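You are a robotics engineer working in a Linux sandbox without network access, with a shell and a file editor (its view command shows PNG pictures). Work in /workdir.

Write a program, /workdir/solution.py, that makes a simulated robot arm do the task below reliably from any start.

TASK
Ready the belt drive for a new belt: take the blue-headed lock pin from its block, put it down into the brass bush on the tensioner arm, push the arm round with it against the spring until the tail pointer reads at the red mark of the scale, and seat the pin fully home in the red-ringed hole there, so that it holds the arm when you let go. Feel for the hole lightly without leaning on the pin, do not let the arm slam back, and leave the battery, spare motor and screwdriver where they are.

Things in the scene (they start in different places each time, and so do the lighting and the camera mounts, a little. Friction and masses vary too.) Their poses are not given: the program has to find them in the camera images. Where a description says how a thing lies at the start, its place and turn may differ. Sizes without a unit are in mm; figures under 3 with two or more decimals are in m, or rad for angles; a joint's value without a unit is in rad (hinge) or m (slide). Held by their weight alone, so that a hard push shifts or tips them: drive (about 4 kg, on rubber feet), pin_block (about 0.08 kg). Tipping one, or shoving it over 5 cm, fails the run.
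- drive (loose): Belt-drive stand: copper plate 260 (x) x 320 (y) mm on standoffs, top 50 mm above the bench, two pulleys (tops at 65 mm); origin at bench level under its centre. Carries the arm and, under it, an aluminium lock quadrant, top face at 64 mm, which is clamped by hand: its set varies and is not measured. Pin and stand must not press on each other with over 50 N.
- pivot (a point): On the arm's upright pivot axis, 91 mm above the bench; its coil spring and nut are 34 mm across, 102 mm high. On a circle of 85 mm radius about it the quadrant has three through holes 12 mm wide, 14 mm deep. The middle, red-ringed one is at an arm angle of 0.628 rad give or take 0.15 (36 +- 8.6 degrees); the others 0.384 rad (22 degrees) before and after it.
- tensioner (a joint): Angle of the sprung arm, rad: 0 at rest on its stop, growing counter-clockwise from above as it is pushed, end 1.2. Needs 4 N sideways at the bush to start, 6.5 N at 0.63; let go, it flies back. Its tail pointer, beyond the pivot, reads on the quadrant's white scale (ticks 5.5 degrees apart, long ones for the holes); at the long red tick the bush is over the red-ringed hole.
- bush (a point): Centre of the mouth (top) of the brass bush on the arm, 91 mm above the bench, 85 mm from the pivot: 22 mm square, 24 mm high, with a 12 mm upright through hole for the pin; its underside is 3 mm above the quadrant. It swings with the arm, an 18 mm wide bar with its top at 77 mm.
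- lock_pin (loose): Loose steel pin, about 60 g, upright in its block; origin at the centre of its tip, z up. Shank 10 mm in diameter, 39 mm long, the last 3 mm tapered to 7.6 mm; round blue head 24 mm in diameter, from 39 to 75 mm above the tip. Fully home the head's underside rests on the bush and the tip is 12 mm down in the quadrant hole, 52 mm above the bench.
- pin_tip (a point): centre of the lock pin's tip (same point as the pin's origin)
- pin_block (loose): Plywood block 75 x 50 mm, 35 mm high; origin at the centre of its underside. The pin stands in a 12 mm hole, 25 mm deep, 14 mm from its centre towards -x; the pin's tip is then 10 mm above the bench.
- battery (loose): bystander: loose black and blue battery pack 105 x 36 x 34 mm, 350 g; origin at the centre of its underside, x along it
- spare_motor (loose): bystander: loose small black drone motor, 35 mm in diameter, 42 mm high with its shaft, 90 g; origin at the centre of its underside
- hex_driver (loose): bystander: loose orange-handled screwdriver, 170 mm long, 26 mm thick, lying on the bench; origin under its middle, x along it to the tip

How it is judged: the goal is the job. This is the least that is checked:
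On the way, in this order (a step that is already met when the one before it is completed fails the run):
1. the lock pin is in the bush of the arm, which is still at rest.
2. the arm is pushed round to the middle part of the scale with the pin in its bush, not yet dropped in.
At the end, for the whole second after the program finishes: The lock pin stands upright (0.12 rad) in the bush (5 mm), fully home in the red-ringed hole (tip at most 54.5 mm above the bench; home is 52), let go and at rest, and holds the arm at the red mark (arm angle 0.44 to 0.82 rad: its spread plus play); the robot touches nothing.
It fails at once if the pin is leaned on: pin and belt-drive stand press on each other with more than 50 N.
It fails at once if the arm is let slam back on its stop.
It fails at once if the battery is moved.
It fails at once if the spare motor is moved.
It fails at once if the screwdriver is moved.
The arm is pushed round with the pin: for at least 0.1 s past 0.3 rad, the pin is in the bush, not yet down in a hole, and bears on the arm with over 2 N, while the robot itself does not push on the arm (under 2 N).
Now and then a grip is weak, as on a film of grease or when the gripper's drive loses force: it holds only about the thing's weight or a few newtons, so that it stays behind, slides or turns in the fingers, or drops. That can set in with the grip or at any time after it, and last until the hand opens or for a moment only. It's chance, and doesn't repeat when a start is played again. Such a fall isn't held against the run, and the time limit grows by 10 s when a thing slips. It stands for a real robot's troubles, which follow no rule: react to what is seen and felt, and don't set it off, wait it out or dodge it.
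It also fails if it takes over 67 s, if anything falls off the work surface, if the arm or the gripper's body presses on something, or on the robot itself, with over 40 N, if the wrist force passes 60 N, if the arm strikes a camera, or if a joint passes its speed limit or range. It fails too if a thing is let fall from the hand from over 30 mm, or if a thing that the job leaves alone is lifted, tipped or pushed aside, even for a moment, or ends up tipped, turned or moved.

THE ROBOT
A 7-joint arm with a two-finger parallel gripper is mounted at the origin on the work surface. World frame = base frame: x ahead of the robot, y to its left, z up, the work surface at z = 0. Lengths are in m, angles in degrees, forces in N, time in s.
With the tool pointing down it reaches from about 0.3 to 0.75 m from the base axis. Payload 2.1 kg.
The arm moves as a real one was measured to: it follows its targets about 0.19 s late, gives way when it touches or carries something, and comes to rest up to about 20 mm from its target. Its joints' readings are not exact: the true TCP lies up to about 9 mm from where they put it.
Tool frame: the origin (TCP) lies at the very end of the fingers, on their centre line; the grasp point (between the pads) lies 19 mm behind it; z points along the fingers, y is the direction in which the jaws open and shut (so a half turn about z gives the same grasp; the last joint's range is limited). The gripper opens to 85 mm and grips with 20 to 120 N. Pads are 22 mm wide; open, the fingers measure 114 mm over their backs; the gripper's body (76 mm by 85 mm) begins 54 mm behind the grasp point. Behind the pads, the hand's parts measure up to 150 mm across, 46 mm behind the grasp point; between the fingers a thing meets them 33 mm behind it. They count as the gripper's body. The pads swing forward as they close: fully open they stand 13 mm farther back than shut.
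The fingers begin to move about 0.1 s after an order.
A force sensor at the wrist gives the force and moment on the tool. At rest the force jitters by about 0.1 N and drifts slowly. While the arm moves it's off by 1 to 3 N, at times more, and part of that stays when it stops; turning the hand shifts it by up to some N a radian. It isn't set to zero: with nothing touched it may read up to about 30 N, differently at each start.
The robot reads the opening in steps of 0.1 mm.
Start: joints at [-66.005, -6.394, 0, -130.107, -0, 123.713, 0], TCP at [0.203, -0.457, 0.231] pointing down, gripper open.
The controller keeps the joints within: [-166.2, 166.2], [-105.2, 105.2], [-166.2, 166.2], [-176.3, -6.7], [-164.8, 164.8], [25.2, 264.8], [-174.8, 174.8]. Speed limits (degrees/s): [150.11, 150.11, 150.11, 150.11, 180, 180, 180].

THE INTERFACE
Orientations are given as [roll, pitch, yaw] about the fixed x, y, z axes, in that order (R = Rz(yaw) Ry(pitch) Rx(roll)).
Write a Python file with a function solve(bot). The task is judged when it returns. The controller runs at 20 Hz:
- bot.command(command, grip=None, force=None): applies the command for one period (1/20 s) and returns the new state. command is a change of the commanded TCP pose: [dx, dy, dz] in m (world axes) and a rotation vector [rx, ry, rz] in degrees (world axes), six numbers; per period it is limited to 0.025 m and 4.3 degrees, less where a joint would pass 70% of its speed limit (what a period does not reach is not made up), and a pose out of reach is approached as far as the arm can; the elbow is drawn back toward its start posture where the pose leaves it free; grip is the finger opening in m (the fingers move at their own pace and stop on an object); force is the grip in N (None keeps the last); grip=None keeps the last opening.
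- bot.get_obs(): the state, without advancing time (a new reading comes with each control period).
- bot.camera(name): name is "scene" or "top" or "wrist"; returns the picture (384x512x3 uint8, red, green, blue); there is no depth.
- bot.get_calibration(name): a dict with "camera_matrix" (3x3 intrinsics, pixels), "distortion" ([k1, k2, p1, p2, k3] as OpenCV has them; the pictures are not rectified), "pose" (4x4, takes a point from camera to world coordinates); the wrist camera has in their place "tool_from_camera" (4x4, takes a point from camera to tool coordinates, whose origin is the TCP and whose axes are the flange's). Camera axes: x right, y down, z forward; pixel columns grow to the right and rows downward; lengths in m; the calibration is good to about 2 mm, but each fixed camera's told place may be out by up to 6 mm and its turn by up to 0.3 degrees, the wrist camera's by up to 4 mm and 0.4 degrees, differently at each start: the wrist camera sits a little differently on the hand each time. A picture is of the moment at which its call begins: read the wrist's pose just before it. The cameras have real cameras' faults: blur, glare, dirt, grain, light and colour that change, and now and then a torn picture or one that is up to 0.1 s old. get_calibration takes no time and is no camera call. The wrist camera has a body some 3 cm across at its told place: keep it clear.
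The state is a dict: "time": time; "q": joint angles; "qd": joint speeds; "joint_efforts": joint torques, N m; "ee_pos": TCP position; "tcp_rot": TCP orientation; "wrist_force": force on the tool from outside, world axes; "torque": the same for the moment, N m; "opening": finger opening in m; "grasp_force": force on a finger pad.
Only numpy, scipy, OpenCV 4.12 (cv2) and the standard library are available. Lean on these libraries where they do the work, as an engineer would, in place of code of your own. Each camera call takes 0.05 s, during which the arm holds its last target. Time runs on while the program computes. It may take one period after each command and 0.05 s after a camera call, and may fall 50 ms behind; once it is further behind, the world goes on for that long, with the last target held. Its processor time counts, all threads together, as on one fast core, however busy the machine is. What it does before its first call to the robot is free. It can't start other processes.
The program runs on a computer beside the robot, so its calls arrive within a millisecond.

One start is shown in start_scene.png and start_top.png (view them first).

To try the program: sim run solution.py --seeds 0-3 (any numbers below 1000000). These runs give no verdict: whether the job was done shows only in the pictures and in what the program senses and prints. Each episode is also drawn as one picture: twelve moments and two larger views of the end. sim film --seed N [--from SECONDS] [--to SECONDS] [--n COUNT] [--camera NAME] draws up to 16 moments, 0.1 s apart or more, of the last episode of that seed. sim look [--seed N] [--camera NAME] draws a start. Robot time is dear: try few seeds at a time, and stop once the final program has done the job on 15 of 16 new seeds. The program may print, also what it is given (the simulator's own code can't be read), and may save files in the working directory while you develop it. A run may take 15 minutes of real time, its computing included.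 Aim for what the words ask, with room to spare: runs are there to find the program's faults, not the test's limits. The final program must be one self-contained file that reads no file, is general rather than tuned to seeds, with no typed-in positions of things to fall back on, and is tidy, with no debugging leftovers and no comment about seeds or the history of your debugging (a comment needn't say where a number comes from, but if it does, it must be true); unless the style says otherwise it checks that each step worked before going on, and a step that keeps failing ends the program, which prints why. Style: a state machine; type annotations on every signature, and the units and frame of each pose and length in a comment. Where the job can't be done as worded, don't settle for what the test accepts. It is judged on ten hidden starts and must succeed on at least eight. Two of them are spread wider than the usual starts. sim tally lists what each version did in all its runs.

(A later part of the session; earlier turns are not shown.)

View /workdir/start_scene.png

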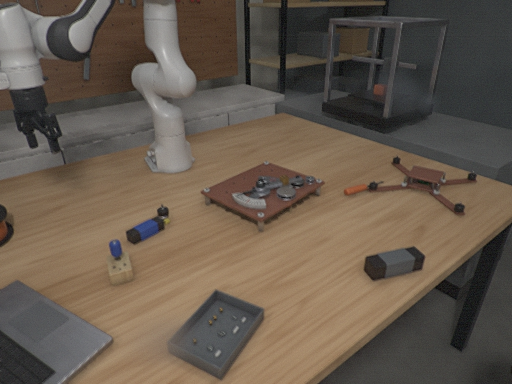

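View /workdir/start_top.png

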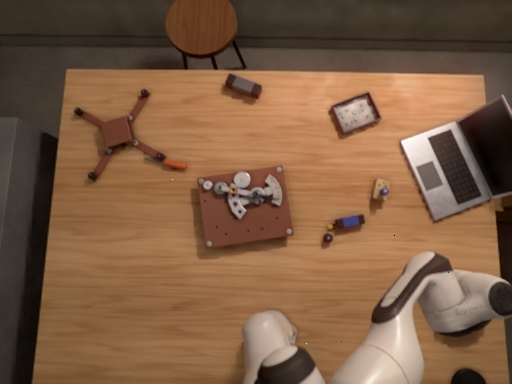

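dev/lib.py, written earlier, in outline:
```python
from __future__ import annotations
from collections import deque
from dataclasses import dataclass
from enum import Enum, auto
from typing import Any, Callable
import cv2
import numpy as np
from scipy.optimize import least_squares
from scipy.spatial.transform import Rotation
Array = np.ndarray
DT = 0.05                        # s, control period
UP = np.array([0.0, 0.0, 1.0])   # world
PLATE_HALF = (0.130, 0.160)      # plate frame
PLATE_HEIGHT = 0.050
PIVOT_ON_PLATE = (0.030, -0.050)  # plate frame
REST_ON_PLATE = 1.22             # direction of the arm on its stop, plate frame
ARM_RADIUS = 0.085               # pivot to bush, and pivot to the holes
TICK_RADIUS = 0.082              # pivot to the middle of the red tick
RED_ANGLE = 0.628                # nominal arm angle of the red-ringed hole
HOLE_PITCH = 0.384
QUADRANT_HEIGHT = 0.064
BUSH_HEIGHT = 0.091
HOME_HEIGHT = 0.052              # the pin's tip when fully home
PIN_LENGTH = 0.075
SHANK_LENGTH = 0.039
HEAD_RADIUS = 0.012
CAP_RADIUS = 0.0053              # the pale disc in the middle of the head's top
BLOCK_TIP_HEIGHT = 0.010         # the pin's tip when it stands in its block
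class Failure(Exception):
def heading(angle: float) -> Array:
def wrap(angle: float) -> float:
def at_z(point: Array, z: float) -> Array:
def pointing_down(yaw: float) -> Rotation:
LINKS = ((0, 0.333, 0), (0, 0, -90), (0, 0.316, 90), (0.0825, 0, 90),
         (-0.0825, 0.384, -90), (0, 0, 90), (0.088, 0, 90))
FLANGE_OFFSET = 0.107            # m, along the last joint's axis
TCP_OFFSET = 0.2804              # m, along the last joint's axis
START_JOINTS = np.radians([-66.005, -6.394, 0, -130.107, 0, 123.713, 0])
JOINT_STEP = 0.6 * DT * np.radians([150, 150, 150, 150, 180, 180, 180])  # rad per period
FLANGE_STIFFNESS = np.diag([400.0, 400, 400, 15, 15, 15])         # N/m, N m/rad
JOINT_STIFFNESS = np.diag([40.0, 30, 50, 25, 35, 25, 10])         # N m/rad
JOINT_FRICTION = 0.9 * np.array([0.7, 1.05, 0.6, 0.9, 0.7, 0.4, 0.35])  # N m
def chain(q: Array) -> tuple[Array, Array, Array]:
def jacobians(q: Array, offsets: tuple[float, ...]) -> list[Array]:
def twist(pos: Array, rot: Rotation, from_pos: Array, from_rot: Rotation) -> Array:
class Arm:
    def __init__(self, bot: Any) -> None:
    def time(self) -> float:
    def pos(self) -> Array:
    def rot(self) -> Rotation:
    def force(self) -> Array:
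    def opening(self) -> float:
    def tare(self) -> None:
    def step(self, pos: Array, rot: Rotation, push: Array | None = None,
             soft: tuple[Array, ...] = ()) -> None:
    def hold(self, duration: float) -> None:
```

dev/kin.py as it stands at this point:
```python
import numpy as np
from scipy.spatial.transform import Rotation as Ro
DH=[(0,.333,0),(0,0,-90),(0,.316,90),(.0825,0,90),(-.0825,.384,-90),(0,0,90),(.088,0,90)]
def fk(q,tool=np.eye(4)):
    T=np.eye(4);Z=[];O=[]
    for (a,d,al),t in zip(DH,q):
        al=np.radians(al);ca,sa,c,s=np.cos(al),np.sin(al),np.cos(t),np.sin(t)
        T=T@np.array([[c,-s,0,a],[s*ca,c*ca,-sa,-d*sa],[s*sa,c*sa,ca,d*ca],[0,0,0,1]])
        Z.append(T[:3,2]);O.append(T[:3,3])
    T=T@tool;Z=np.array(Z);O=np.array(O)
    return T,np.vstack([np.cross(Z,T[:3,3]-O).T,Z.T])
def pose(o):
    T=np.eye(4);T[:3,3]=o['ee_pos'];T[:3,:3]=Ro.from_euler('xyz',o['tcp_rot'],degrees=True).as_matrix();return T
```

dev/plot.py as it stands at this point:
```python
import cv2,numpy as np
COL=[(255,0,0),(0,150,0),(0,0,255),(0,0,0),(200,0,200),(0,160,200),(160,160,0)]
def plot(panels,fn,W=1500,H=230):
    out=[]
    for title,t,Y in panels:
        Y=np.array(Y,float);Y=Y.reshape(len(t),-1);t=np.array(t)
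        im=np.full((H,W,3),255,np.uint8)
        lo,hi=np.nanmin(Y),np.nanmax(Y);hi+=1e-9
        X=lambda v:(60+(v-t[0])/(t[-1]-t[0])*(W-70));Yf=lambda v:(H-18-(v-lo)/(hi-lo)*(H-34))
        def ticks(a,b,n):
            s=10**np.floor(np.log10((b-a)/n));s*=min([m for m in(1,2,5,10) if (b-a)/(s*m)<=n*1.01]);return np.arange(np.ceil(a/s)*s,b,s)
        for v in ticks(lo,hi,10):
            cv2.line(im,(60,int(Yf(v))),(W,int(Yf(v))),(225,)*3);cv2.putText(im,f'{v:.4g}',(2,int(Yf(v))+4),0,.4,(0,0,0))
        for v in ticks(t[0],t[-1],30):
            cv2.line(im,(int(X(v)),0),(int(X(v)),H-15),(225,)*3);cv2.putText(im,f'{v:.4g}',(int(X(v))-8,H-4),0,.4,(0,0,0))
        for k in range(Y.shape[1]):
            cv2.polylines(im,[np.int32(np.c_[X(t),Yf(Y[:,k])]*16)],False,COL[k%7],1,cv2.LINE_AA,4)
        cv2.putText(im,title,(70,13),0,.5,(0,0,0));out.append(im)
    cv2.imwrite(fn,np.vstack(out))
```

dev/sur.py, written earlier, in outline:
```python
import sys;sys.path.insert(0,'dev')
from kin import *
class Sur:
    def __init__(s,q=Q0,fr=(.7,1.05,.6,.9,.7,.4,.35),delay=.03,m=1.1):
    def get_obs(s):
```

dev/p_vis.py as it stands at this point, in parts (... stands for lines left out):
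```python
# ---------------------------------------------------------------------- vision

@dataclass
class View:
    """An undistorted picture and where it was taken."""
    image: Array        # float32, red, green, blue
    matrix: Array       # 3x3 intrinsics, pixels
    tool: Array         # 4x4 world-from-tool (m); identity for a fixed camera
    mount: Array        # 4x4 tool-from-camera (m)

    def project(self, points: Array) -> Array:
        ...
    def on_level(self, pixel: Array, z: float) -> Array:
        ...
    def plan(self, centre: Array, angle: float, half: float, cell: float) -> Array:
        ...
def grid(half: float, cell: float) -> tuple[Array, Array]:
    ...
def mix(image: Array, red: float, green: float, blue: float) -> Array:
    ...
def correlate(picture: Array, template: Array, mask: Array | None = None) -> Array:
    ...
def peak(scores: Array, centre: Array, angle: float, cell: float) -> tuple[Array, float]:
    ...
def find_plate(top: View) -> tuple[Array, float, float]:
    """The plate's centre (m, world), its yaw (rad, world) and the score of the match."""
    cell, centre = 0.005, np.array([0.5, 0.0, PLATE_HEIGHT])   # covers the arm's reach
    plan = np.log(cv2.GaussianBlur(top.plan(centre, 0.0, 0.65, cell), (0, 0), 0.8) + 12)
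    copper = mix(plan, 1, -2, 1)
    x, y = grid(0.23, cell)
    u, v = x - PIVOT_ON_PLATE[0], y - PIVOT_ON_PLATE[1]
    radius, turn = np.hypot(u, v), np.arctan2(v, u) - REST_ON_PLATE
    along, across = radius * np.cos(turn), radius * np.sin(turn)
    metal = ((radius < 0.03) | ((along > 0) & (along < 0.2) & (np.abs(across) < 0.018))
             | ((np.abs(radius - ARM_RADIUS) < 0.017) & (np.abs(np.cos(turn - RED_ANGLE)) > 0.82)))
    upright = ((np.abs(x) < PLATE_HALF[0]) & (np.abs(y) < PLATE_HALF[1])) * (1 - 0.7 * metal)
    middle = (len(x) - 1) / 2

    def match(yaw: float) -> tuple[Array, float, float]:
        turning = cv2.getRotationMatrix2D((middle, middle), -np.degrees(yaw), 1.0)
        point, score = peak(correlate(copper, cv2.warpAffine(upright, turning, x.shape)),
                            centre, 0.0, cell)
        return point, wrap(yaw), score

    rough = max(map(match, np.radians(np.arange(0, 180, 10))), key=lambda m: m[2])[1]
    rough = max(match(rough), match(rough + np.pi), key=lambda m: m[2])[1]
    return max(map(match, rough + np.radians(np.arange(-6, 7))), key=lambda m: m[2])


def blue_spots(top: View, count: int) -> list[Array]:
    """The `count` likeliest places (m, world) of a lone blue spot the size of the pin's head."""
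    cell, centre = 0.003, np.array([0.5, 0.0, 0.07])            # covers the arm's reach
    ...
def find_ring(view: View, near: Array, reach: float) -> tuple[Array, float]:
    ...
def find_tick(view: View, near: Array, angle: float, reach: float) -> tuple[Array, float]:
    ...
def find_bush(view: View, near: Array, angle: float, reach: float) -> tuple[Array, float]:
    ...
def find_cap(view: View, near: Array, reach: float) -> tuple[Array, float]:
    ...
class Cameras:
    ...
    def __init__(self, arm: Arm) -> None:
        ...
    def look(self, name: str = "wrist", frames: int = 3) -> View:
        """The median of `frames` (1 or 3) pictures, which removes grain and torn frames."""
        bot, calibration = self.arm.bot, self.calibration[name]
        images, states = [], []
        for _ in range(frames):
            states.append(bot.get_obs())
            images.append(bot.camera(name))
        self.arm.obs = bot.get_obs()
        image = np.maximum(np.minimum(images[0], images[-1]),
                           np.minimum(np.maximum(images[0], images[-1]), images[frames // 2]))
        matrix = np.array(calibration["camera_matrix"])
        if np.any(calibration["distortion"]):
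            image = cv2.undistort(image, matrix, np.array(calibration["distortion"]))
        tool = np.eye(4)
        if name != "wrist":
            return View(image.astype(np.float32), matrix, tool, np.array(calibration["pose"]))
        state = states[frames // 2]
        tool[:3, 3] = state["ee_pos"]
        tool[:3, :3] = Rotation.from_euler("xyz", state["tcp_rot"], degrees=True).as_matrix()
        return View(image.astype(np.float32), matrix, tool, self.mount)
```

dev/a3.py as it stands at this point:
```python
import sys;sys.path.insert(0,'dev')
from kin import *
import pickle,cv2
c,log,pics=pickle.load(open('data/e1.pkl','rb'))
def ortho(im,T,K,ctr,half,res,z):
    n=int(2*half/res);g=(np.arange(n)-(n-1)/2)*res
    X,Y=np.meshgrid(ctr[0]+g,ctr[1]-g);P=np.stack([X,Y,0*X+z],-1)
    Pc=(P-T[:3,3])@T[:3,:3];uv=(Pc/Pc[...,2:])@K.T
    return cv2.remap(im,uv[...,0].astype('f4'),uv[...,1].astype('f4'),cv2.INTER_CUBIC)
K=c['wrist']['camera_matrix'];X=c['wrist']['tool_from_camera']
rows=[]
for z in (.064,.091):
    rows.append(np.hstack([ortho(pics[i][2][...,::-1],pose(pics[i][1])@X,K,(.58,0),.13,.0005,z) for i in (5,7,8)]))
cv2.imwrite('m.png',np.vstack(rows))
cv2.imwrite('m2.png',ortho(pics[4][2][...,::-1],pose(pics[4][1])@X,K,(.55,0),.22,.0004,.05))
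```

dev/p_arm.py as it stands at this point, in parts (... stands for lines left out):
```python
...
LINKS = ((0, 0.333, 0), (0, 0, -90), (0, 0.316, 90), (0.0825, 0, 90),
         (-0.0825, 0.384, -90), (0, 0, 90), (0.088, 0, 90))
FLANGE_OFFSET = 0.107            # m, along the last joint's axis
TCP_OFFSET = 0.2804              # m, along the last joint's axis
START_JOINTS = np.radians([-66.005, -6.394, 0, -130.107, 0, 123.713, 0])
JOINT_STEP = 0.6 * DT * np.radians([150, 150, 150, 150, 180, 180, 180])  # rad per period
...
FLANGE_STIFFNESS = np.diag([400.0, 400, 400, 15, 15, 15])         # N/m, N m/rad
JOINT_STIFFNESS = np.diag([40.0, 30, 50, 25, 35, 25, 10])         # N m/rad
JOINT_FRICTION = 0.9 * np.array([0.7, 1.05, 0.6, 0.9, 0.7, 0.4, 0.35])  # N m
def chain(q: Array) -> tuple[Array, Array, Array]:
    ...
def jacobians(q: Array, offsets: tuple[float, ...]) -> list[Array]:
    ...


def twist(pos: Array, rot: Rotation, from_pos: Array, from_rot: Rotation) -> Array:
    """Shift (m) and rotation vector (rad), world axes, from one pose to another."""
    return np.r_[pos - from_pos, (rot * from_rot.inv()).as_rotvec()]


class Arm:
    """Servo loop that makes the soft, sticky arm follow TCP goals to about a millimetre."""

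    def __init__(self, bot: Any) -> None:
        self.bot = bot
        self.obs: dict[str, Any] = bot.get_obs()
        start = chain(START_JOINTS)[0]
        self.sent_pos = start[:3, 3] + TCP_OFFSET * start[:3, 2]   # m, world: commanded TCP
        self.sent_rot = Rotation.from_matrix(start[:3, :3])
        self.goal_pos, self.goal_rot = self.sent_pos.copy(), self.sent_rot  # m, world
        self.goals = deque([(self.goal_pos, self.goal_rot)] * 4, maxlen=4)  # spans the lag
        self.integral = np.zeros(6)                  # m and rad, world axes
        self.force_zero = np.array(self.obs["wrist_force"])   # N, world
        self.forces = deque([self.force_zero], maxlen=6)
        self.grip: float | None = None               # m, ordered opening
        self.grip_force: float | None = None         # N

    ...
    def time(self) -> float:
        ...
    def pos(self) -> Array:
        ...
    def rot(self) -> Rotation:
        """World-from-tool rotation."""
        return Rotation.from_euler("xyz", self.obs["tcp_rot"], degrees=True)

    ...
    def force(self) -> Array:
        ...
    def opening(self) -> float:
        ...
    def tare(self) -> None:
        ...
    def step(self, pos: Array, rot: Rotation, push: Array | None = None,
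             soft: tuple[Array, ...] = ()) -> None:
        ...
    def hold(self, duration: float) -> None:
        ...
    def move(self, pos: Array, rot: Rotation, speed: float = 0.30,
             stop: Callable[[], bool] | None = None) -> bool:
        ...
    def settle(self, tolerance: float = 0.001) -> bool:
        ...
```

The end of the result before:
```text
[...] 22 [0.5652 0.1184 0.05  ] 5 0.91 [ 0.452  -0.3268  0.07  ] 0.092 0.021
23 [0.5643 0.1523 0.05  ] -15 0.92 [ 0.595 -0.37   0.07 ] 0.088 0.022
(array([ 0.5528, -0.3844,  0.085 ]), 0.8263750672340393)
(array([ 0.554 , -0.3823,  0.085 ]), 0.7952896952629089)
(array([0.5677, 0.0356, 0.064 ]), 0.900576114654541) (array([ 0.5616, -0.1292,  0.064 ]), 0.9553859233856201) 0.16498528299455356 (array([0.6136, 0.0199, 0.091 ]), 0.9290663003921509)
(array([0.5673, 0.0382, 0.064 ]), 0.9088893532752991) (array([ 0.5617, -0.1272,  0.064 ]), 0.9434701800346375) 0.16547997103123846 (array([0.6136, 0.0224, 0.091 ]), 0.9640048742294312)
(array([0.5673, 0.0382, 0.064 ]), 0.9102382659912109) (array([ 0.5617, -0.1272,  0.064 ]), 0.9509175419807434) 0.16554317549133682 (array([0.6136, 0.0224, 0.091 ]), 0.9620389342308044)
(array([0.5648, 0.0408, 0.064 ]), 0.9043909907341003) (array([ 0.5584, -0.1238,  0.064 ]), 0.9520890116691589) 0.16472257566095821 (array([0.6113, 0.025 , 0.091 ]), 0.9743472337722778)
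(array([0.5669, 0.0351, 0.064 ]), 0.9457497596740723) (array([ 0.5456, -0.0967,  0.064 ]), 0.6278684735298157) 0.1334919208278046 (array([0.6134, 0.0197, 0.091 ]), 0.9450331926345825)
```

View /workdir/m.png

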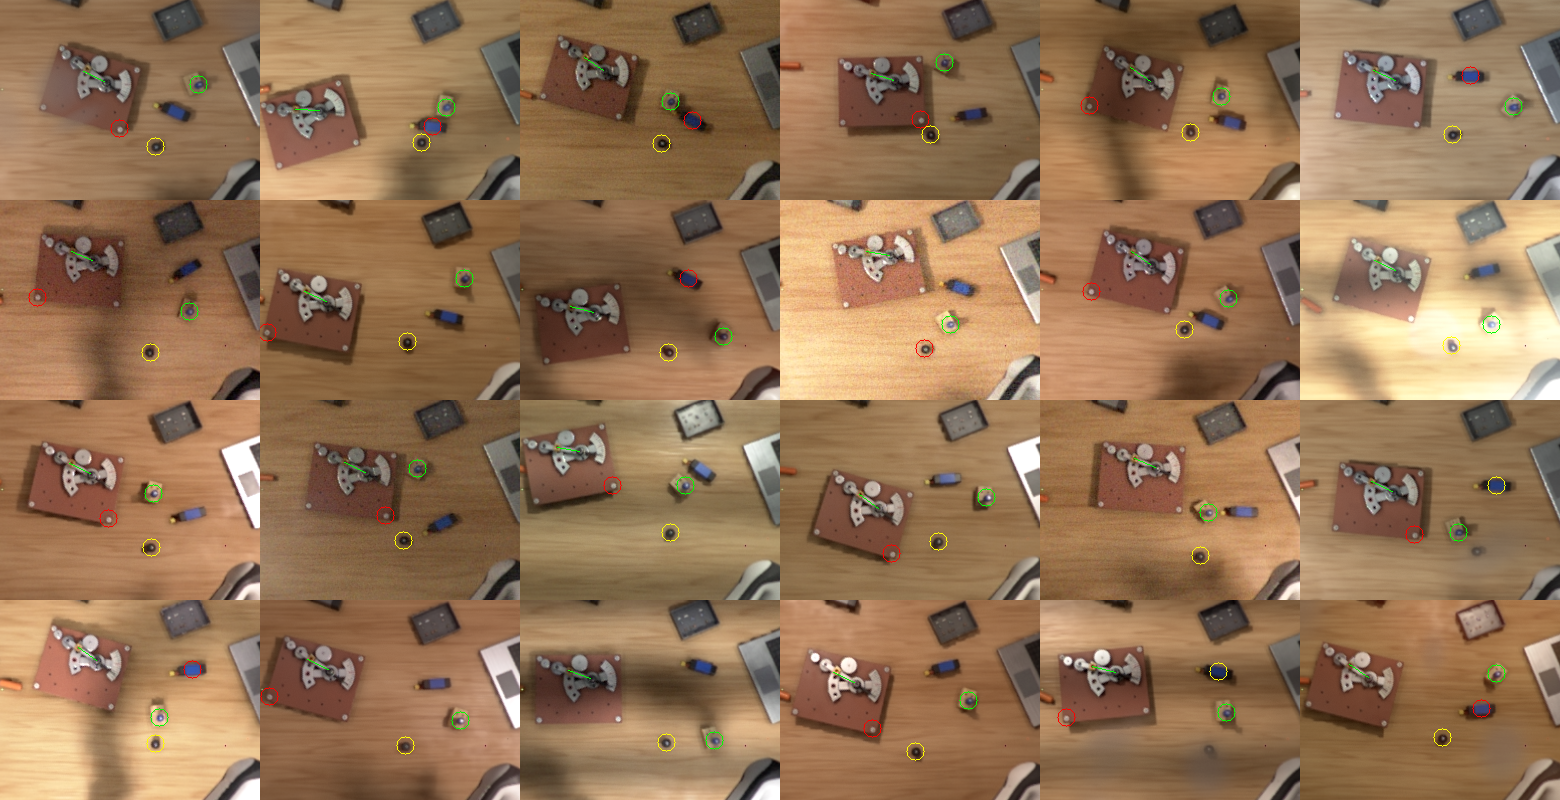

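```bash
cd /workdir; python3 - <<'E'
s=open('dev/p_vis.py').read()
s=s.replace("""np.arange(0, 180, 10))), key=lambda m: m[2])[1]
    rough = max(match(rough), match(rough + np.pi), key=lambda m: m[2])[1]
""","""np.arange(0, 360, 10))), key=lambda m: m[2])[1]
""")
open('dev/p_vis.py','w').write(s)
E
cat dev/p_head.py dev/p_arm.py dev/p_vis.py > dev/lib.py
cat > dev/t2.py <<'E'
import sys;sys.path.insert(0,'dev')
from lib import *
from kin import pose
import pickle,time
np.set_printoptions(precision=2,suppress=True,linewidth=170)
c,log,pics=pickle.load(open('data/e1.pkl','rb'));obs=[]
for i in (4,5,7,8):
    v=View(pics[i][2].astype('f4'),c['wrist']['camera_matrix'],pose(pics[i][1]),c['wrist']['tool_from_camera'])
    obs.append((v,0,v.project(find_ring(v,np.array([.57,.03,.064]),.035)[0])))
    if i<8:obs.append((v,1,v.project(find_tick(v,np.array([.565,-.13,.064]),1.54,.035)[0])))
    obs.append((v,2,v.project(find_bush(v,np.array([.615,.02,.091]),.95,.01)[0])))
    print(pics[i][1]['q'])
def res(x):
    piv=np.r_[x[:2],x[2]];P=[piv+.085*heading(x[3])+.064*UP,piv-x[5]*heading(x[3])+.064*UP,piv+.085*heading(x[4])+.091*UP];r=[]
    for v,k,px in obs:
        M=v.mount.copy();M[:2,3]+=x[6:8];M[:3,:3]=Rotation.from_rotvec(x[10:13]).as_matrix()@M[:3,:3];T=v.tool.copy();T[:3,:3]=Rotation.from_rotvec(np.r_[x[8:10],x[13]]).as_matrix()@T[:3,:3]
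        r+=list((View(None,v.matrix,T,M).project(P[k])-px)/.2)
    return np.r_[r,x[6:8]/.0025,x[8:10]/.015,x[10:13]/.004,x[13]/.01]
s=least_squares(res,np.r_[.565,-.05,0,1.54,.95,.082,np.zeros(8)]);print(s.x*1000,'\n',s.fun[:-8]*.2,s.fun[-8:])
E
python3 dev/t2.py
```

```text
[ -10.43    4.38   10.53 -114.82   -1.44  117.82   -0.34]
[  -5.55   12.79    5.57 -118.05   -1.4   129.63   -0.24]
[  -5.85   12.79    6.07 -118.04   -1.4   129.64  -58.16]
[   3.74   12.79   -3.96 -118.04    0.25  129.68   46.01]
[ 560.73  -45.63   -0.77 1536.4   946.81   79.59   -3.47    1.11   24.17   -1.77    0.24   -2.37   -0.83    5.88] 
 [ 0.08 -0.22 -0.06  0.    0.23  0.21 -0.18 -0.03 -0.13 -0.06  0.11  0.11 -0.14 -0.17  0.08  0.1   0.02 -0.    0.09 -0.01 -0.07 -0.  ] [-1.39  0.44  1.61 -0.12  0.06 -0.59 -0.21  0.59]
```

```bash
cd /workdir; python3 - <<'E'
s=open('dev/p_arm.py').read()
s=s.replace('''        self.integral = np.zeros(6) ''','''        self.tilt = np.zeros(3)                      # rad, see `tilted`
        self.integral = np.zeros(6) ''')
s=s.replace('''        return Rotation.from_euler("xyz", self.obs["tcp_rot"], degrees=True)
''','''        read = Rotation.from_euler("xyz", self.obs["tcp_rot"], degrees=True)
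        return tilted(self.pos, self.tilt) * read
''')
s=s.replace('''class Arm:''','''def tilted(pos: Array, tilt: Array) -> Rotation:
    """The turn (world) from the read to the true tool orientation at TCP `pos` (m, world).

    `tilt` is its rotation vector (rad) in axes that swing with the arm about world z.
    """
    swing = Rotation.from_rotvec(np.arctan2(pos[1], pos[0]) * UP)
    return Rotation.from_rotvec(swing.apply(tilt))


class Arm:''')
open('dev/p_arm.py','w').write(s)
s=open('dev/p_vis.py').read()
s=s.replace('''        images, states = [], []
        for _ in range(frames):
            states.append(bot.get_obs())
            images.append(bot.camera(name))
        self.arm.obs = bot.get_obs()
''','''        images, tool = [], np.eye(4)
        for frame in range(frames):
            self.arm.obs = bot.get_obs()
            if name == "wrist" and frame == frames // 2:
                tool[:3, :3], tool[:3, 3] = self.arm.rot.as_matrix(), self.arm.pos
            images.append(bot.camera(name))
        self.arm.obs = bot.get_obs()
''')
a=s.index('        tool = np.eye(4)\n        if name')
s=s[:a]+'''        mount = self.mount if name == "wrist" else np.array(calibration["pose"])
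        return View(image.astype(np.float32), matrix, tool, mount)


@dataclass
class Drive:
    """Where the drive's parts are."""
    base: Array         # m, world: the pivot axis at bench level
    rest: float         # rad, world: direction of the arm on its stop
    red: float          # rad, world: direction of the red-ringed hole

    def point(self, direction: float, height: float, radius: float = ARM_RADIUS) -> Array:
        """The point (m, world) at `radius` (m) and `direction` (rad) from the pivot."""
        return self.base + radius * heading(direction) + height * UP

    def direction(self, point: Array) -> float:
        """Direction (rad, world) of `point` (m, world) from the pivot, unwrapped near `rest`."""
        offset = point - self.base
        return self.rest + wrap(np.arctan2(offset[1], offset[0]) - self.rest)

    def marks(self) -> Array:
        """The red ring, the red tick and the mouth of the bush at rest (m, world)."""
        return np.array([self.point(self.red, QUADRANT_HEIGHT),
                         self.point(self.red, QUADRANT_HEIGHT, -TICK_RADIUS),
                         self.point(self.rest, BUSH_HEIGHT)])


Sighting = tuple[View, int, Array]   # a view, an index into `Drive.marks`, and its pixel


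def sight_marks(view: View, drive: Drive, reach: float) -> list[Sighting]:
    """Those of the drive's marks that `view` shows within `reach` (m) of where expected."""
    ring, tick, bush = drive.marks()
    found = [find_ring(view, ring, reach), find_tick(view, tick, drive.red, reach),
             find_bush(view, bush, drive.rest, reach)]
    sightings = [(view, i, view.project(point))
                 for i, (point, score) in enumerate(found) if score > MIN_SCORE]
    size = np.array(view.image.shape[1::-1])
    return [s for s in sightings if np.all(s[2] > 14) and np.all(s[2] < size - 14)]


def adjust(sightings: list[Sighting], guess: Drive) -> tuple[Drive, Array, Array, Array]:
    """Fit the drive, the hand's tilt error and the camera's mount to the sightings.

    Returns the drive, the tilt (rad, see `tilted`), the tool-from-camera pose (4x4, m)
    and each sighting's misfit (pixels).
    """
    # Expected errors: mount shift x, y (m), mount turn (rad), hand tilt (rad).
    spread = np.array([0.0025, 0.0025, 0.004, 0.004, 0.004, 0.015, 0.015, 0.01])
    noise = 0.2   # pixels

    def unpack(x: Array) -> tuple[Drive, Array, Array]:
        mount = sightings[0][0].mount.copy()
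        mount[:2, 3] += x[5:7]
        mount[:3, :3] = Rotation.from_rotvec(x[7:10]).as_matrix() @ mount[:3, :3]
        return Drive(x[:3], x[3], x[4]), x[10:], mount

    def residuals(x: Array) -> Array:
        drive, tilt, mount = unpack(x)
        marks, seen, errors = drive.marks(), {}, []
        for view, index, pixel in sightings:
            if id(view) not in seen:
                tool = view.tool.copy()
                tool[:3, :3] = tilted(tool[:3, 3], tilt).as_matrix() @ tool[:3, :3]
                seen[id(view)] = View(view.image, view.matrix, tool, mount).project(marks)
            errors.append((seen[id(view)][index] - pixel) / noise)
        return np.r_[np.ravel(errors), x[5:] / spread, x[2] / 0.008]

    start = np.r_[guess.base, guess.rest, guess.red, np.zeros(8)]
    fit = least_squares(residuals, start, method="lm", xtol=1e-5, ftol=1e-5)
    misfit = noise * np.linalg.norm(fit.fun[:2 * len(sightings)].reshape(-1, 2), axis=1)
    return *unpack(fit.x), misfit


'''
s=s.replace('''@dataclass
class View:''','''MIN_SCORE = 0.6   # least normalised correlation that counts as a find


@dataclass
class View:''')
open('dev/p_vis.py','w').write(s)
s=open('dev/p_head.py').read().replace('0.082 ','0.080 ');open('dev/p_head.py','w').write(s)
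E
cat > dev/p_job.py <<'E'
# ------------------------------------------------------------ the state machine

class State(Enum):
    SURVEY = auto()
    MEASURE_DRIVE = auto()
    FIND_PIN = auto()
    GRASP = auto()
    LIFT = auto()
    CARRY = auto()
    INSERT = auto()
    SWING = auto()
    FEEL = auto()
    SEAT = auto()
    RELEASE = auto()
    INSPECT = auto()
    DONE = auto()


GRIP_DEPTH = 0.025
SWING_HEIGHT = QUADRANT_HEIGHT + 0.0055


class Job:
    def __init__(self, bot: Any) -> None:
        self.arm = Arm(bot)
        self.cameras = Cameras(self.arm)

    def run(self) -> None:
        state = State.SURVEY
        while state is not State.DONE:
            print(f"{self.arm.time:5.1f} s  {state.name}")
            state = getattr(self, state.name.lower())()

    def survey(self) -> State:
        top = self.cameras.look("top")
        centre, yaw, score = find_plate(top)
        base = at_z(centre, 0.0) + Rotation.from_rotvec(yaw * UP).apply([*PIVOT_ON_PLATE, 0.0])
        self.drive = Drive(base, yaw + REST_ON_PLATE, yaw + REST_ON_PLATE + RED_ANGLE)
        self.spots = blue_spots(top, 3)
        print(self.drive, score)
        return State.MEASURE_DRIVE

    def measure_drive(self) -> State:
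        arm, drive, sightings = self.arm, self.drive, []
        for turn, radius, height, reach in ((-1.2, 0.04, 0.21, 0.035), (0, ARM_RADIUS, 0.23, 0.014),
                                            (0, ARM_RADIUS, 0.136, 0.008)):
            yaw = drive.rest + turn
            arm.move(drive.point(yaw, height, radius), pointing_down(yaw), 0.4)
            arm.settle(0.003)
            sightings += sight_marks(self.cameras.look(), drive, reach)
            drive, tilt, mount, misfit = adjust(sightings, drive)
            print(drive, tilt, (mount - self.cameras.mount)[:3, 3], misfit)
        self.drive, arm.tilt, self.cameras.mount = drive, tilt, mount
        return State.FIND_PIN

    def find_pin(self) -> State:
        arm = self.arm
        rot = pointing_down(self.drive.rest)
        cap = at_z(self.spots[0], self.drive.base[2] + BLOCK_TIP_HEIGHT + PIN_LENGTH)
        arm.grip = 0.06
        for reach in (0.1, 0.01):
            arm.move(cap + 0.05 * UP, rot, 0.4)
            arm.settle(0.002)
            cap, score = find_cap(self.cameras.look(), cap, reach)
            print(cap, score)
        self.cap = cap
        return State.GRASP

    def grasp(self) -> State:
        arm = self.arm
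        arm.move(self.cap - GRIP_DEPTH * UP, arm.goal_rot, 0.12)
        arm.settle()
        print('pre', find_cap(self.cameras.look(), self.cap, 0.01))
        arm.tare()
        arm.grip, arm.grip_force = 0.0, 80.0
        arm.hold(0.9)
        cap, score = find_cap(self.cameras.look(), self.cap, 0.01)
        print(cap, score, arm.opening, arm.force, arm.obs['grasp_force'], arm.rot.inv().apply(cap - arm.pos))
        self.tip_in_tool = arm.rot.inv().apply(cap - PIN_LENGTH * UP - arm.pos)
        return State.LIFT

    @property
    def tip(self) -> Array:
        return self.arm.pos + self.arm.rot.apply(self.tip_in_tool)

    def tcp_for(self, tip: Array, rot: Rotation) -> Array:
        return tip - rot.apply(self.tip_in_tool)

    def lift(self) -> State:
        arm = self.arm
        arm.move(arm.goal_pos + 0.11 * UP, arm.goal_rot, 0.15)
        self.cameras.look(frames=1)
        return State.CARRY

    def carry(self) -> State:
        arm, rot = self.arm, pointing_down(self.drive.rest)
        arm.move(self.tcp_for(self.drive.point(self.drive.rest, 0.12), rot), rot)
        arm.move(self.tcp_for(self.drive.point(self.drive.rest, BUSH_HEIGHT + 0.007), rot), rot, 0.08)
        arm.settle()
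        self.cameras.look()
        arm.tare()
        return State.INSERT

    def sink(self, press: float, speed: float) -> float:
        return -DT * float(np.clip(0.004 * (press - self.arm.force[2]), -speed, speed))

    def insert(self) -> State:
        arm, drive, rot = self.arm, self.drive, self.arm.goal_rot
        goal = drive.point(drive.rest, BUSH_HEIGHT + 0.007)
        for _ in range(120):
            goal[2] = max(goal[2] + self.sink(4.0, 0.016), drive.base[2] + SWING_HEIGHT)
            goal[:2] += DT * 0.001 * arm.force[:2]
            arm.step(self.tcp_for(goal, rot), rot, soft=(UP,) if arm.force[2] > 1.5 else ())
            if self.tip[2] - drive.base[2] < SWING_HEIGHT + 0.001:
                break
        else:
            raise Failure("no insert")
        self.cameras.look()
        return State.SWING

    def lead(self, direction: float, height: float, load: float, soft: bool = False) -> None:
        arm, drive = self.arm, self.drive
        radial = float(arm.force @ heading(direction))
        self.radius += DT * 0.001 * (radial - np.clip(radial, -1, 1))
        rot = pointing_down(direction)
        arm.step(self.tcp_for(drive.point(direction, height, self.radius), rot), rot,
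                 push=load * heading(direction + np.pi / 2), soft=(UP,) if soft else ())

    def swing(self) -> State:
        drive = self.drive
        self.radius = float(np.hypot(*(self.tip - drive.base)[:2]))
        start, end = drive.direction(self.tip), drive.red - 0.007 / ARM_RADIUS
        for u in np.arange(1, 51) / 50:
            d = start + (end - start) * u * u * (3 - 2 * u)
            self.lead(d, SWING_HEIGHT, min(1, 5 * u) * (4 + 4 * (d - drive.rest)))
        for _ in range(5):
            self.lead(end, SWING_HEIGHT, 6.3)
        self.cameras.look()
        return State.FEEL

    def feel(self) -> State:
        drive = self.drive
        d, h = drive.red - 0.007 / ARM_RADIUS, SWING_HEIGHT
        for _ in range(25):
            h += self.sink(4.0, 0.012)
            self.lead(d, h, 6.3, True)
        top = self.tip[2]
        print('top', top - drive.base[2])
        for _ in range(50):
            h += self.sink(4.0, 0.012)
            d += DT * 0.006 / ARM_RADIUS
            self.lead(d, h, 6.4, True)
            if self.tip[2] < top - 0.002:
                break
        else:
            raise Failure("no hole")
        print('hole', (drive.direction(self.tip) - drive.red) * ARM_RADIUS)
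        self.d, self.h = drive.direction(self.tip), h
        return State.SEAT

    def seat(self) -> State:
        for _ in range(40):
            self.h += self.sink(10.0, 0.016)
            self.lead(self.d, self.h, 6.4, True)
        print('home', self.tip[2] - self.drive.base[2])
        self.cameras.look()
        for u in np.arange(1, 21) / 20:
            self.h += self.sink(6.0, 0.016)
            self.lead(self.d - u * 0.004 / ARM_RADIUS, self.h, 6.4 * (1 - u), True)
        return State.RELEASE

    def release(self) -> State:
        arm = self.arm
        arm.goal_pos = arm.pos
        arm.grip = 0.06
        arm.hold(0.7)
        arm.move(arm.goal_pos + 0.07 * UP, arm.goal_rot, 0.15)
        return State.INSPECT

    def inspect(self) -> State:
        self.arm.settle(0.003)
        want = self.drive.point(self.drive.red, HOME_HEIGHT + PIN_LENGTH)
        print(want, find_cap(self.cameras.look(), want, 0.02))
        return State.DONE


def solve(bot: Any) -> None:
    try:
        Job(bot).run()
    except Failure as failure:
        print(f"stopped: {failure}")
E
cat > dev/p_rec.py <<'E'

# ---- development recorder
import pickle, traceback, os, hashlib
_solve=solve
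def solve(bot):
    np.set_printoptions(precision=4,suppress=True,linewidth=170)
    R=dict(log=[],views=[],states=[]);J={}
    _look,_step,_init=Cameras.look,Arm.step,Job.__init__
    def look(self,*a,**k):
        v=_look(self,*a,**k);R['views'].append((self.arm.time,v.image.astype('u1'),v.matrix,v.tool,v.mount,dict(self.arm.obs)));return v
    def step(self,*a,**k):
        _step(self,*a,**k);j=J['j']
        R['log'].append(dict(self.obs,goal=self.goals[0][0],goal_rot=self.goals[0][1].as_rotvec(),rot=self.rot.as_rotvec(),F=self.force,I=self.integral.copy(),tit=np.array(getattr(j,'tip_in_tool',np.zeros(3)))))
    def init(self,b): J['j']=self;_init(self,b)
    Cameras.look,Arm.step,Job.__init__=look,step,init
    try:_solve(bot)
    except Exception: traceback.print_exc(file=__import__('sys').stdout)
    finally:
        Cameras.look,Arm.step,Job.__init__=_look,_step,_init
        d=J['j'].drive;R['drive']=(d.base,d.rest,d.red)
        name='data/r_%s.pkl'%hashlib.md5(bot.get_calibration('top')['pose'].tobytes()).hexdigest()[:5]
        pickle.dump(R,open(name,'wb'));print('saved',name)
E
cat > dev/mk.sh <<'E'
cd /workdir; cat dev/p_head.py dev/p_arm.py dev/p_vis.py dev/p_job.py > dev/lib.py; cat dev/lib.py dev/p_rec.py > dev/rec.py
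E
cat > dev/show.py <<'E'
import sys;sys.path.insert(0,'dev')
from plot import *
from lib import *
import pickle
R=pickle.load(open(f'data/r_{sys.argv[1]}.pkl','rb'));t0=float(sys.argv[2]) if len(sys.argv)>2 else 0;t1=float(sys.argv[3]) if len(sys.argv)>3 else 99
L=[l for l in R['log'] if t0<=l['time']<=t1];g=lambda k:np.array([l[k] for l in L]);t=g('time');d=Drive(*R['drive'])
rot=Rotation.from_rotvec(g('rot'));tip=g('ee_pos')+rot.apply(g('tit'))-d.base;a=np.arctan2(tip[:,1],tip[:,0]);F=g('F')
plot([('pos err mm',t,np.clip((g('ee_pos')-g('goal'))*1000,-6,6)),('rot err',t,np.clip(np.degrees((rot*Rotation.from_rotvec(g('goal_rot')).inv()).as_rotvec()),-2,2)),
('F radial tangential z',t,np.c_[F[:,0]*np.cos(a)+F[:,1]*np.sin(a),-F[:,0]*np.sin(a)+F[:,1]*np.cos(a),F[:,2]]),('tip height',t,np.clip(tip[:,2]*1000,45,100)),('r-85, arc to red',t,np.clip(np.c_[np.hypot(tip[:,0],tip[:,1])-.085,(a-d.red)*.085]*1000,-10,10)),('opening, grasp',t,np.c_[g('opening')*1000,g('grasp_force')])],'m.png',H=200)
im=[]
for v in R['views'][1:]:
    if t0<=v[0]<=t1:
        i=v[1][...,::-1].copy();cv2.putText(i,f'{v[0]:.1f}',(5,20),0,.7,(0,0,255),2);im.append(i)
while len(im)%4:im.append(im[0]*0)
cv2.imwrite('m2.png',np.vstack([np.hstack(im[k:k+4]) for k in range(0,len(im),4)]))
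E
sh dev/mk.sh; sim run dev/rec.py --seeds 0
```

```text
seed 0: ran (26.68 s, 0.13 s of it while the program computed)
  peaks (forces smoothed over 0.04 s; joint_speed as a share of its limit): {'wrist_N': 4.43, 'joint_speed': 0.34}
  printed:
      0.0 s  SURVEY
    Drive(base=array([ 0.5624, -0.0366,  0.    ]), rest=0.9232940271609642, red=1.551294027160964) 0.8944395780563354
      0.1 s  MEASURE_DRIVE
    Drive(base=array([ 0.5552, -0.0802,  0.0066]), rest=np.float64(1.2602519806614858), red=np.float64(1.5543235094244847)) [-0.162   0.0321  0.    ] [ 0.     -0.0001  0.    ] [1.7013 0.2998 1.5817]
    Drive(base=array([ 0.568 , -0.0919,  0.0077]), rest=np.float64(1.2676427322460404), red=np.float64(1.5588916750336477)) [-0.1533  0.0255  0.0039] [0.0122 0.0076 0.    ] [1.7857 0.3167 1.5776 0.0869]
    Drive(base=array([ 0.568 , -0.0919,  0.0077]), rest=np.float64(1.2676459437656005), red=np.float64(1.5588864304114358)) [-0.1533  0.0255  0.0039] [0.0122 0.0076 0.    ] [1.7854 0.3166 1.5773 0.0869]
      7.9 s  FIND_PIN
    [ 0.5564 -0.3777  0.0927] 0.887269914150238
    [ 0.5562 -0.3779  0.0927] 0.8694867491722107
     11.4 s  GRASP
    pre (array([ 0.5627, -0.3698,  0.0927]), 0.8018679022789001)
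    [ 0.5678 -0.3718  0.0927] 0.7271184325218201 0.021692 [-0.637  -0.1967  0.49  ] 75.82679986953735 [ 0.0095  0.0092 -0.0244]
     14.4 s  LIFT
     15.6 s  CARRY
     19.4 s  INSERT
    stopped: no insert
    saved data/r_331d4.pkl
seed 0 drawn, picture: /workdir/pics/film_3_0.png
1 run
```

```bash
cd /workdir; python3 dev/show.py 331d4
```

View /workdir/m.png

View /workdir/m2.png

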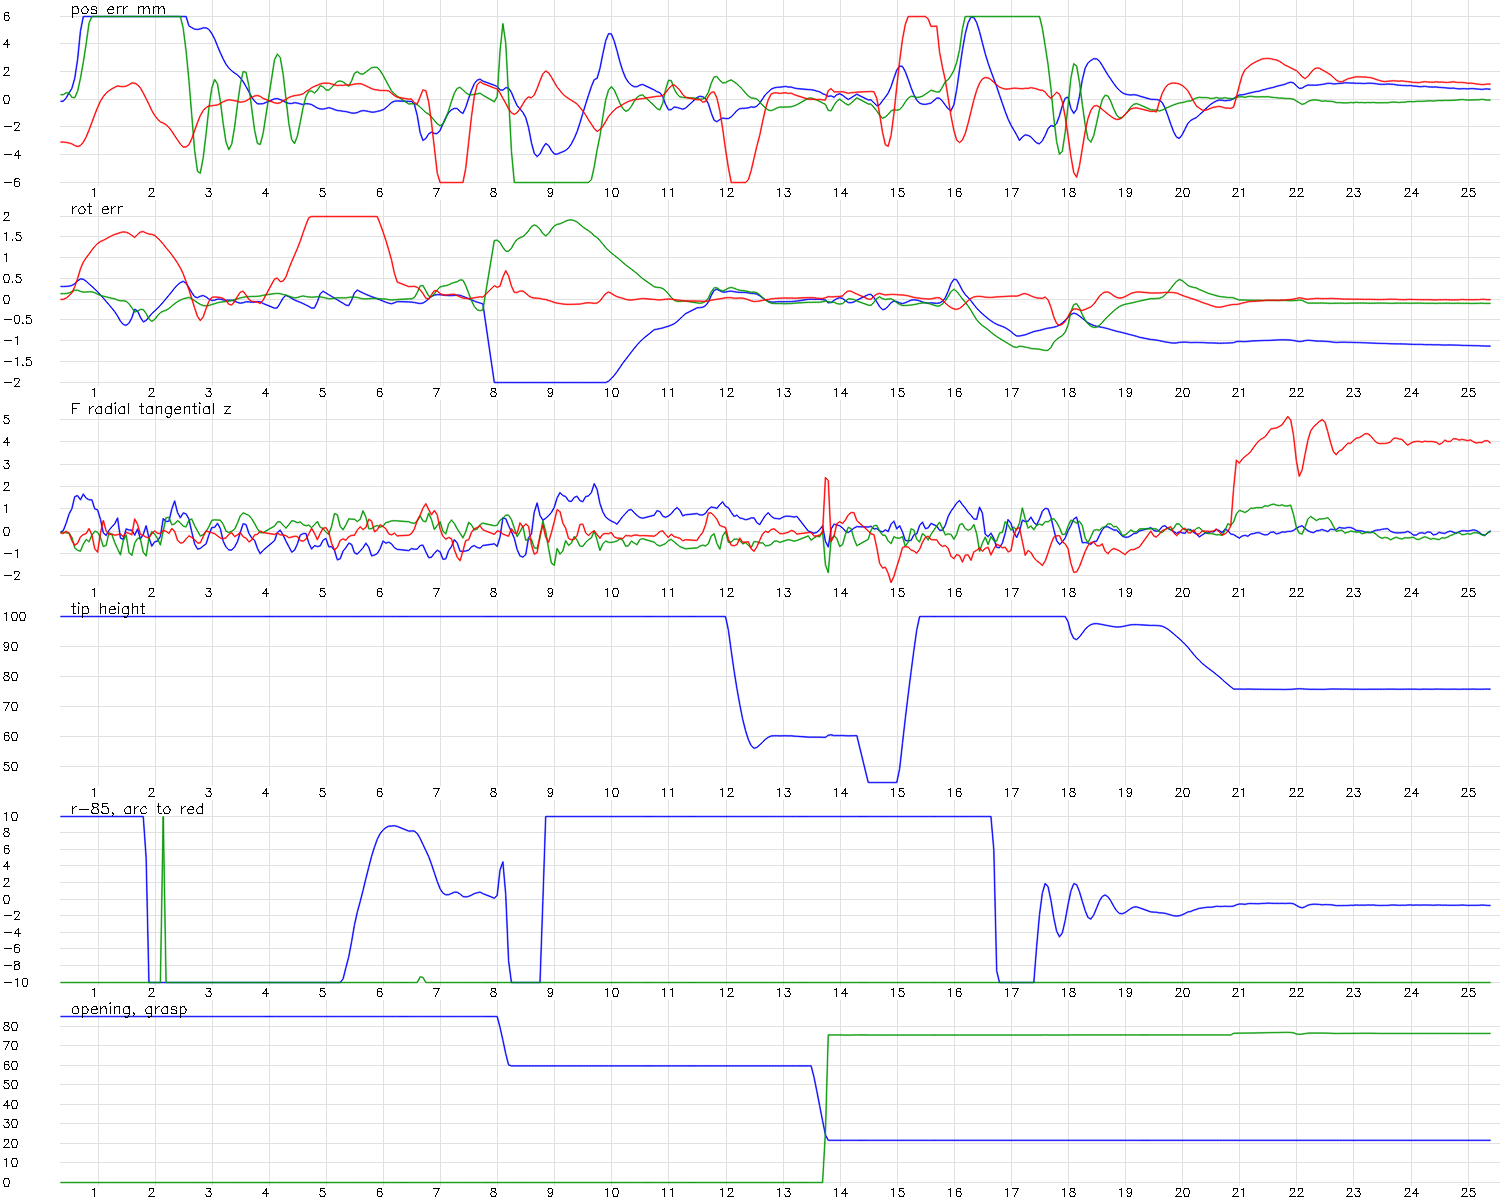

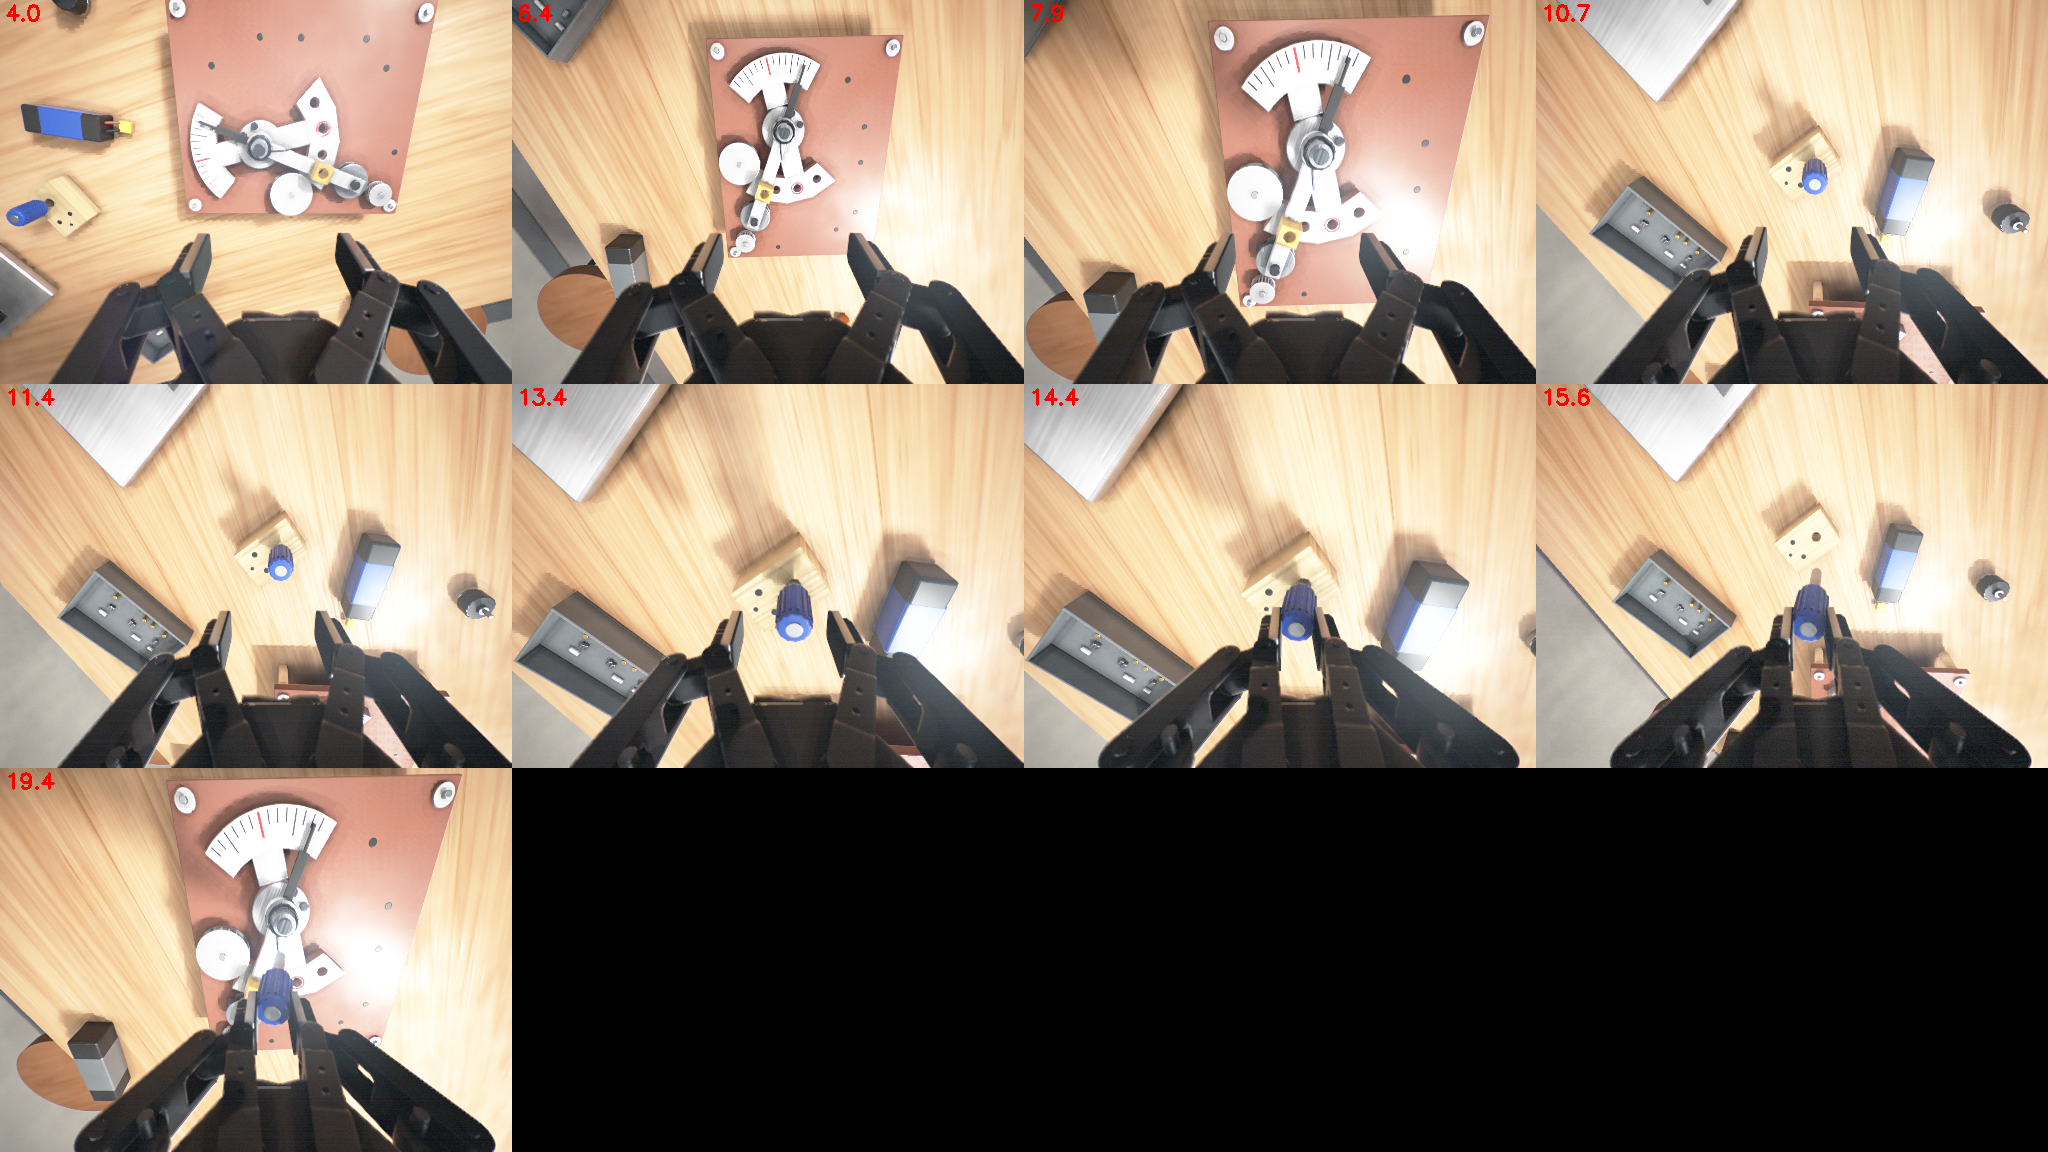

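```bash
cd /workdir; cat > dev/sur2.py <<'E'
import os;os.environ['OMP_NUM_THREADS']='1';os.environ['OPENBLAS_NUM_THREADS']='1'
import sys;sys.path.insert(0,'dev')
from kin import *
from sur import FL,TOOL,Q0,KX,DX,KQ,DQ
MS=[4.97,.647,3.23,3.59,1.226,1.667,1.85];CM=np.array([(.004,.002,-.048),(-.003,-.029,.003),(.0275,.039,-.0665),(-.053,.104,.027),(-.012,.041,-.038),(.06,-.014,-.01),(.004,0,.125)]);IN=[.01,.02,.03,.025,.025,.004,.008]
def cr(a,b):return np.stack([a[:,1]*b[:,2]-a[:,2]*b[:,1],a[:,2]*b[:,0]-a[:,0]*b[:,2],a[:,0]*b[:,1]-a[:,1]*b[:,0]])
def dyn(q,mass=True):
    T=np.eye(4);Z=np.zeros((7,3));O=np.zeros((7,3));M=np.zeros((7,7))
    for i,((a,d,al),t) in enumerate(zip(DH,q)):
        al=np.radians(al);ca,sa,c,s=np.cos(al),np.sin(al),np.cos(t),np.sin(t)
        T=T@np.array([[c,-s,0,a],[s*ca,c*ca,-sa,-d*sa],[s*sa,c*sa,ca,d*ca],[0,0,0,1]]);Z[i]=T[:3,2];O[i]=T[:3,3]
        if mass:J=cr(Z,T[:3,:3]@CM[i]+T[:3,3]-O);M+=MS[i]*J.T@J+IN[i]*Z@Z.T
    return T@TOOL,np.vstack([cr(Z,(T@TOOL)[:3,3]-O),Z.T]),np.vstack([cr(Z,(T@FL)[:3,3]-O),Z.T]),M
P0=np.array([.7,1.05,.6,.9,.7,.4,.35,.07,.3,.1,1.1,1.0])
class Sur:
    def __init__(s,q=Q0,par=P0,qd=None):
        s.q=q.copy();s.qd=np.zeros(7) if qd is None else qd.copy();s.qc=q.copy();s.T=dyn(q,0)[0];s.t=0;s.par=par;s.h=[(-1,q.copy()),(0,q.copy())];s.f=None;s.F=np.zeros(3)
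    def get_obs(s):
        T=dyn(s.q,0)[0]
        return dict(time=s.t,q=np.degrees(s.q),qd=np.degrees(s.qd),ee_pos=T[:3,3],tcp_rot=Ro.from_matrix(T[:3,:3]).as_euler('xyz',degrees=True),wrist_force=s.F,opening=.085,torque=np.zeros(3),grasp_force=0)
    def ik(s,q,TT):
        for k in range(2):
            T,J,_,_=dyn(q,0);E=TT[:3,:3]@T[:3,:3].T;q=q+J.T@np.linalg.solve(J@J.T,np.r_[TT[:3,3]-T[:3,3],(E[2,1]-E[1,2])/2,(E[0,2]-E[2,0])/2,(E[1,0]-E[0,1])/2])
        return q
    def command(s,c,grip=None,force=None):
        c=np.array(c,float);s.T[:3,3]+=c[:3];s.T[:3,:3]=Ro.from_rotvec(np.radians(c[3:])).as_matrix()@s.T[:3,:3]
        J=dyn(s.qc,0)[1];s.qc=s.ik(s.qc+.05*(np.eye(7)-np.linalg.pinv(J)@J)@((Q0-s.qc)*[0,0,1,0,0,0,0]),s.T);s.adv(s.qc);return s.get_obs()
    def adv(s,qc):
        p=s.par;s.h.append((s.t+.05,qc.copy()));s.h=s.h[-6:];ht=[h[0] for h in s.h];hq=np.array([h[1] for h in s.h])
        Tt,Jt,J,M=dyn(s.q);K=J.T@KX@J+KQ;D=(J.T@DX@J+DQ)*p[11];M=M+np.diag([p[8]]*4+[p[9]]*3);dt=.00625;A=M+dt*D;qs=s.q.copy();Al=A.tolist()
        QC=np.array([np.interp(s.t+dt*np.arange(1,9)-p[7],ht,hq[:,j]) for j in range(7)]).T
        for i in range(8):
            s.t+=dt
            if s.f:s.F=s.f(Tt[:3,3]+Jt[:3]@(s.q-qs),Jt[:3]@s.qd)
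            b=(M@s.qd+dt*(K@(QC[i]-s.q)+Jt[:3].T@s.F-J[2]*p[10]*2.6)).tolist();v=s.qd.tolist()
            for it in range(8):
                for j in range(7):
                    a=Al[j];u=b[j]-sum([x*y for x,y in zip(a,v)])+a[j]*v[j];f=dt*p[j];v[j]=(u-f if u>f else u+f if u<-f else 0)/a[j]
            s.qd=np.array(v);s.q=s.q+dt*s.qd
E
cat > dev/fit.py <<'E'
import sys;sys.path.insert(0,'dev')
from sur2 import *
import lib,pickle
from plot import *
from scipy.optimize import least_squares
from multiprocessing import Pool
np.set_printoptions(precision=3,suppress=True,linewidth=170)
R=pickle.load(open('data/r_331d4.pkl','rb'));L=R['log']
class B:
    i=-1
    def get_obs(s):return L[0]
    def command(s,*a,**k):s.i+=1;return L[s.i]
a=lib.Arm(B());S=[]
for i in range(len(L)-3):
    for v in R['views']:
        if i and L[i-1]['time']<v[0]<L[i]['time']:a.obs=v[5]
    if L[i]['time']>7.9:a.tilt=np.array([-0.1533,0.0255,0.0039])
    a.step(L[i+3]['goal'],Ro.from_rotvec(L[i+3]['goal_rot']));T=np.eye(4);T[:3,3]=a.sent_pos;T[:3,:3]=a.sent_rot.as_matrix();S.append(T)
t=np.array([l['time'] for l in L]);s=Sur();QC=[s.ik(s.ik(np.radians(L[i]['q']),S[i]),S[i]) for i in range(len(S))]
W=[i for i in range(5,len(S)-16,7) if t[i+15]-t[i-4]<.96 and t[i+15]<20.7]
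def res(p):
    r=[]
    for i in W:
        s=Sur(np.radians(L[i]['q']),p,np.radians(L[i]['qd']));s.h=[(-.05*k,QC[i-k]) for k in (4,3,2,1,0)]
        for k in range(i+1,i+15):
            s.adv(QC[k]);T=dyn(s.q,0)[0];r+=list((T[:3,3]-L[k]['ee_pos'])*1000)+list(2*np.degrees(Ro.from_matrix(T[:3,:3]@pose(L[k])[:3,:3].T).as_rotvec()))
    return np.array(r)
with Pool(4) as P:
    print(np.std(res(P0)));f=least_squares(res,P0,diff_step=.03,x_scale=P0,bounds=(0,9),max_nfev=10,loss='soft_l1',workers=P.map);print(f.x,np.std(f.fun))
E
time python3 dev/fit.py
```

```text
1.5308876146308825
[0.987 1.436 0.59  1.336 0.693 0.764 0.398 0.079 0.    0.067 1.177 0.897] 1.1893725342875128

real	0m31.739s
user	1m36.761s
sys	0m0.184s
```

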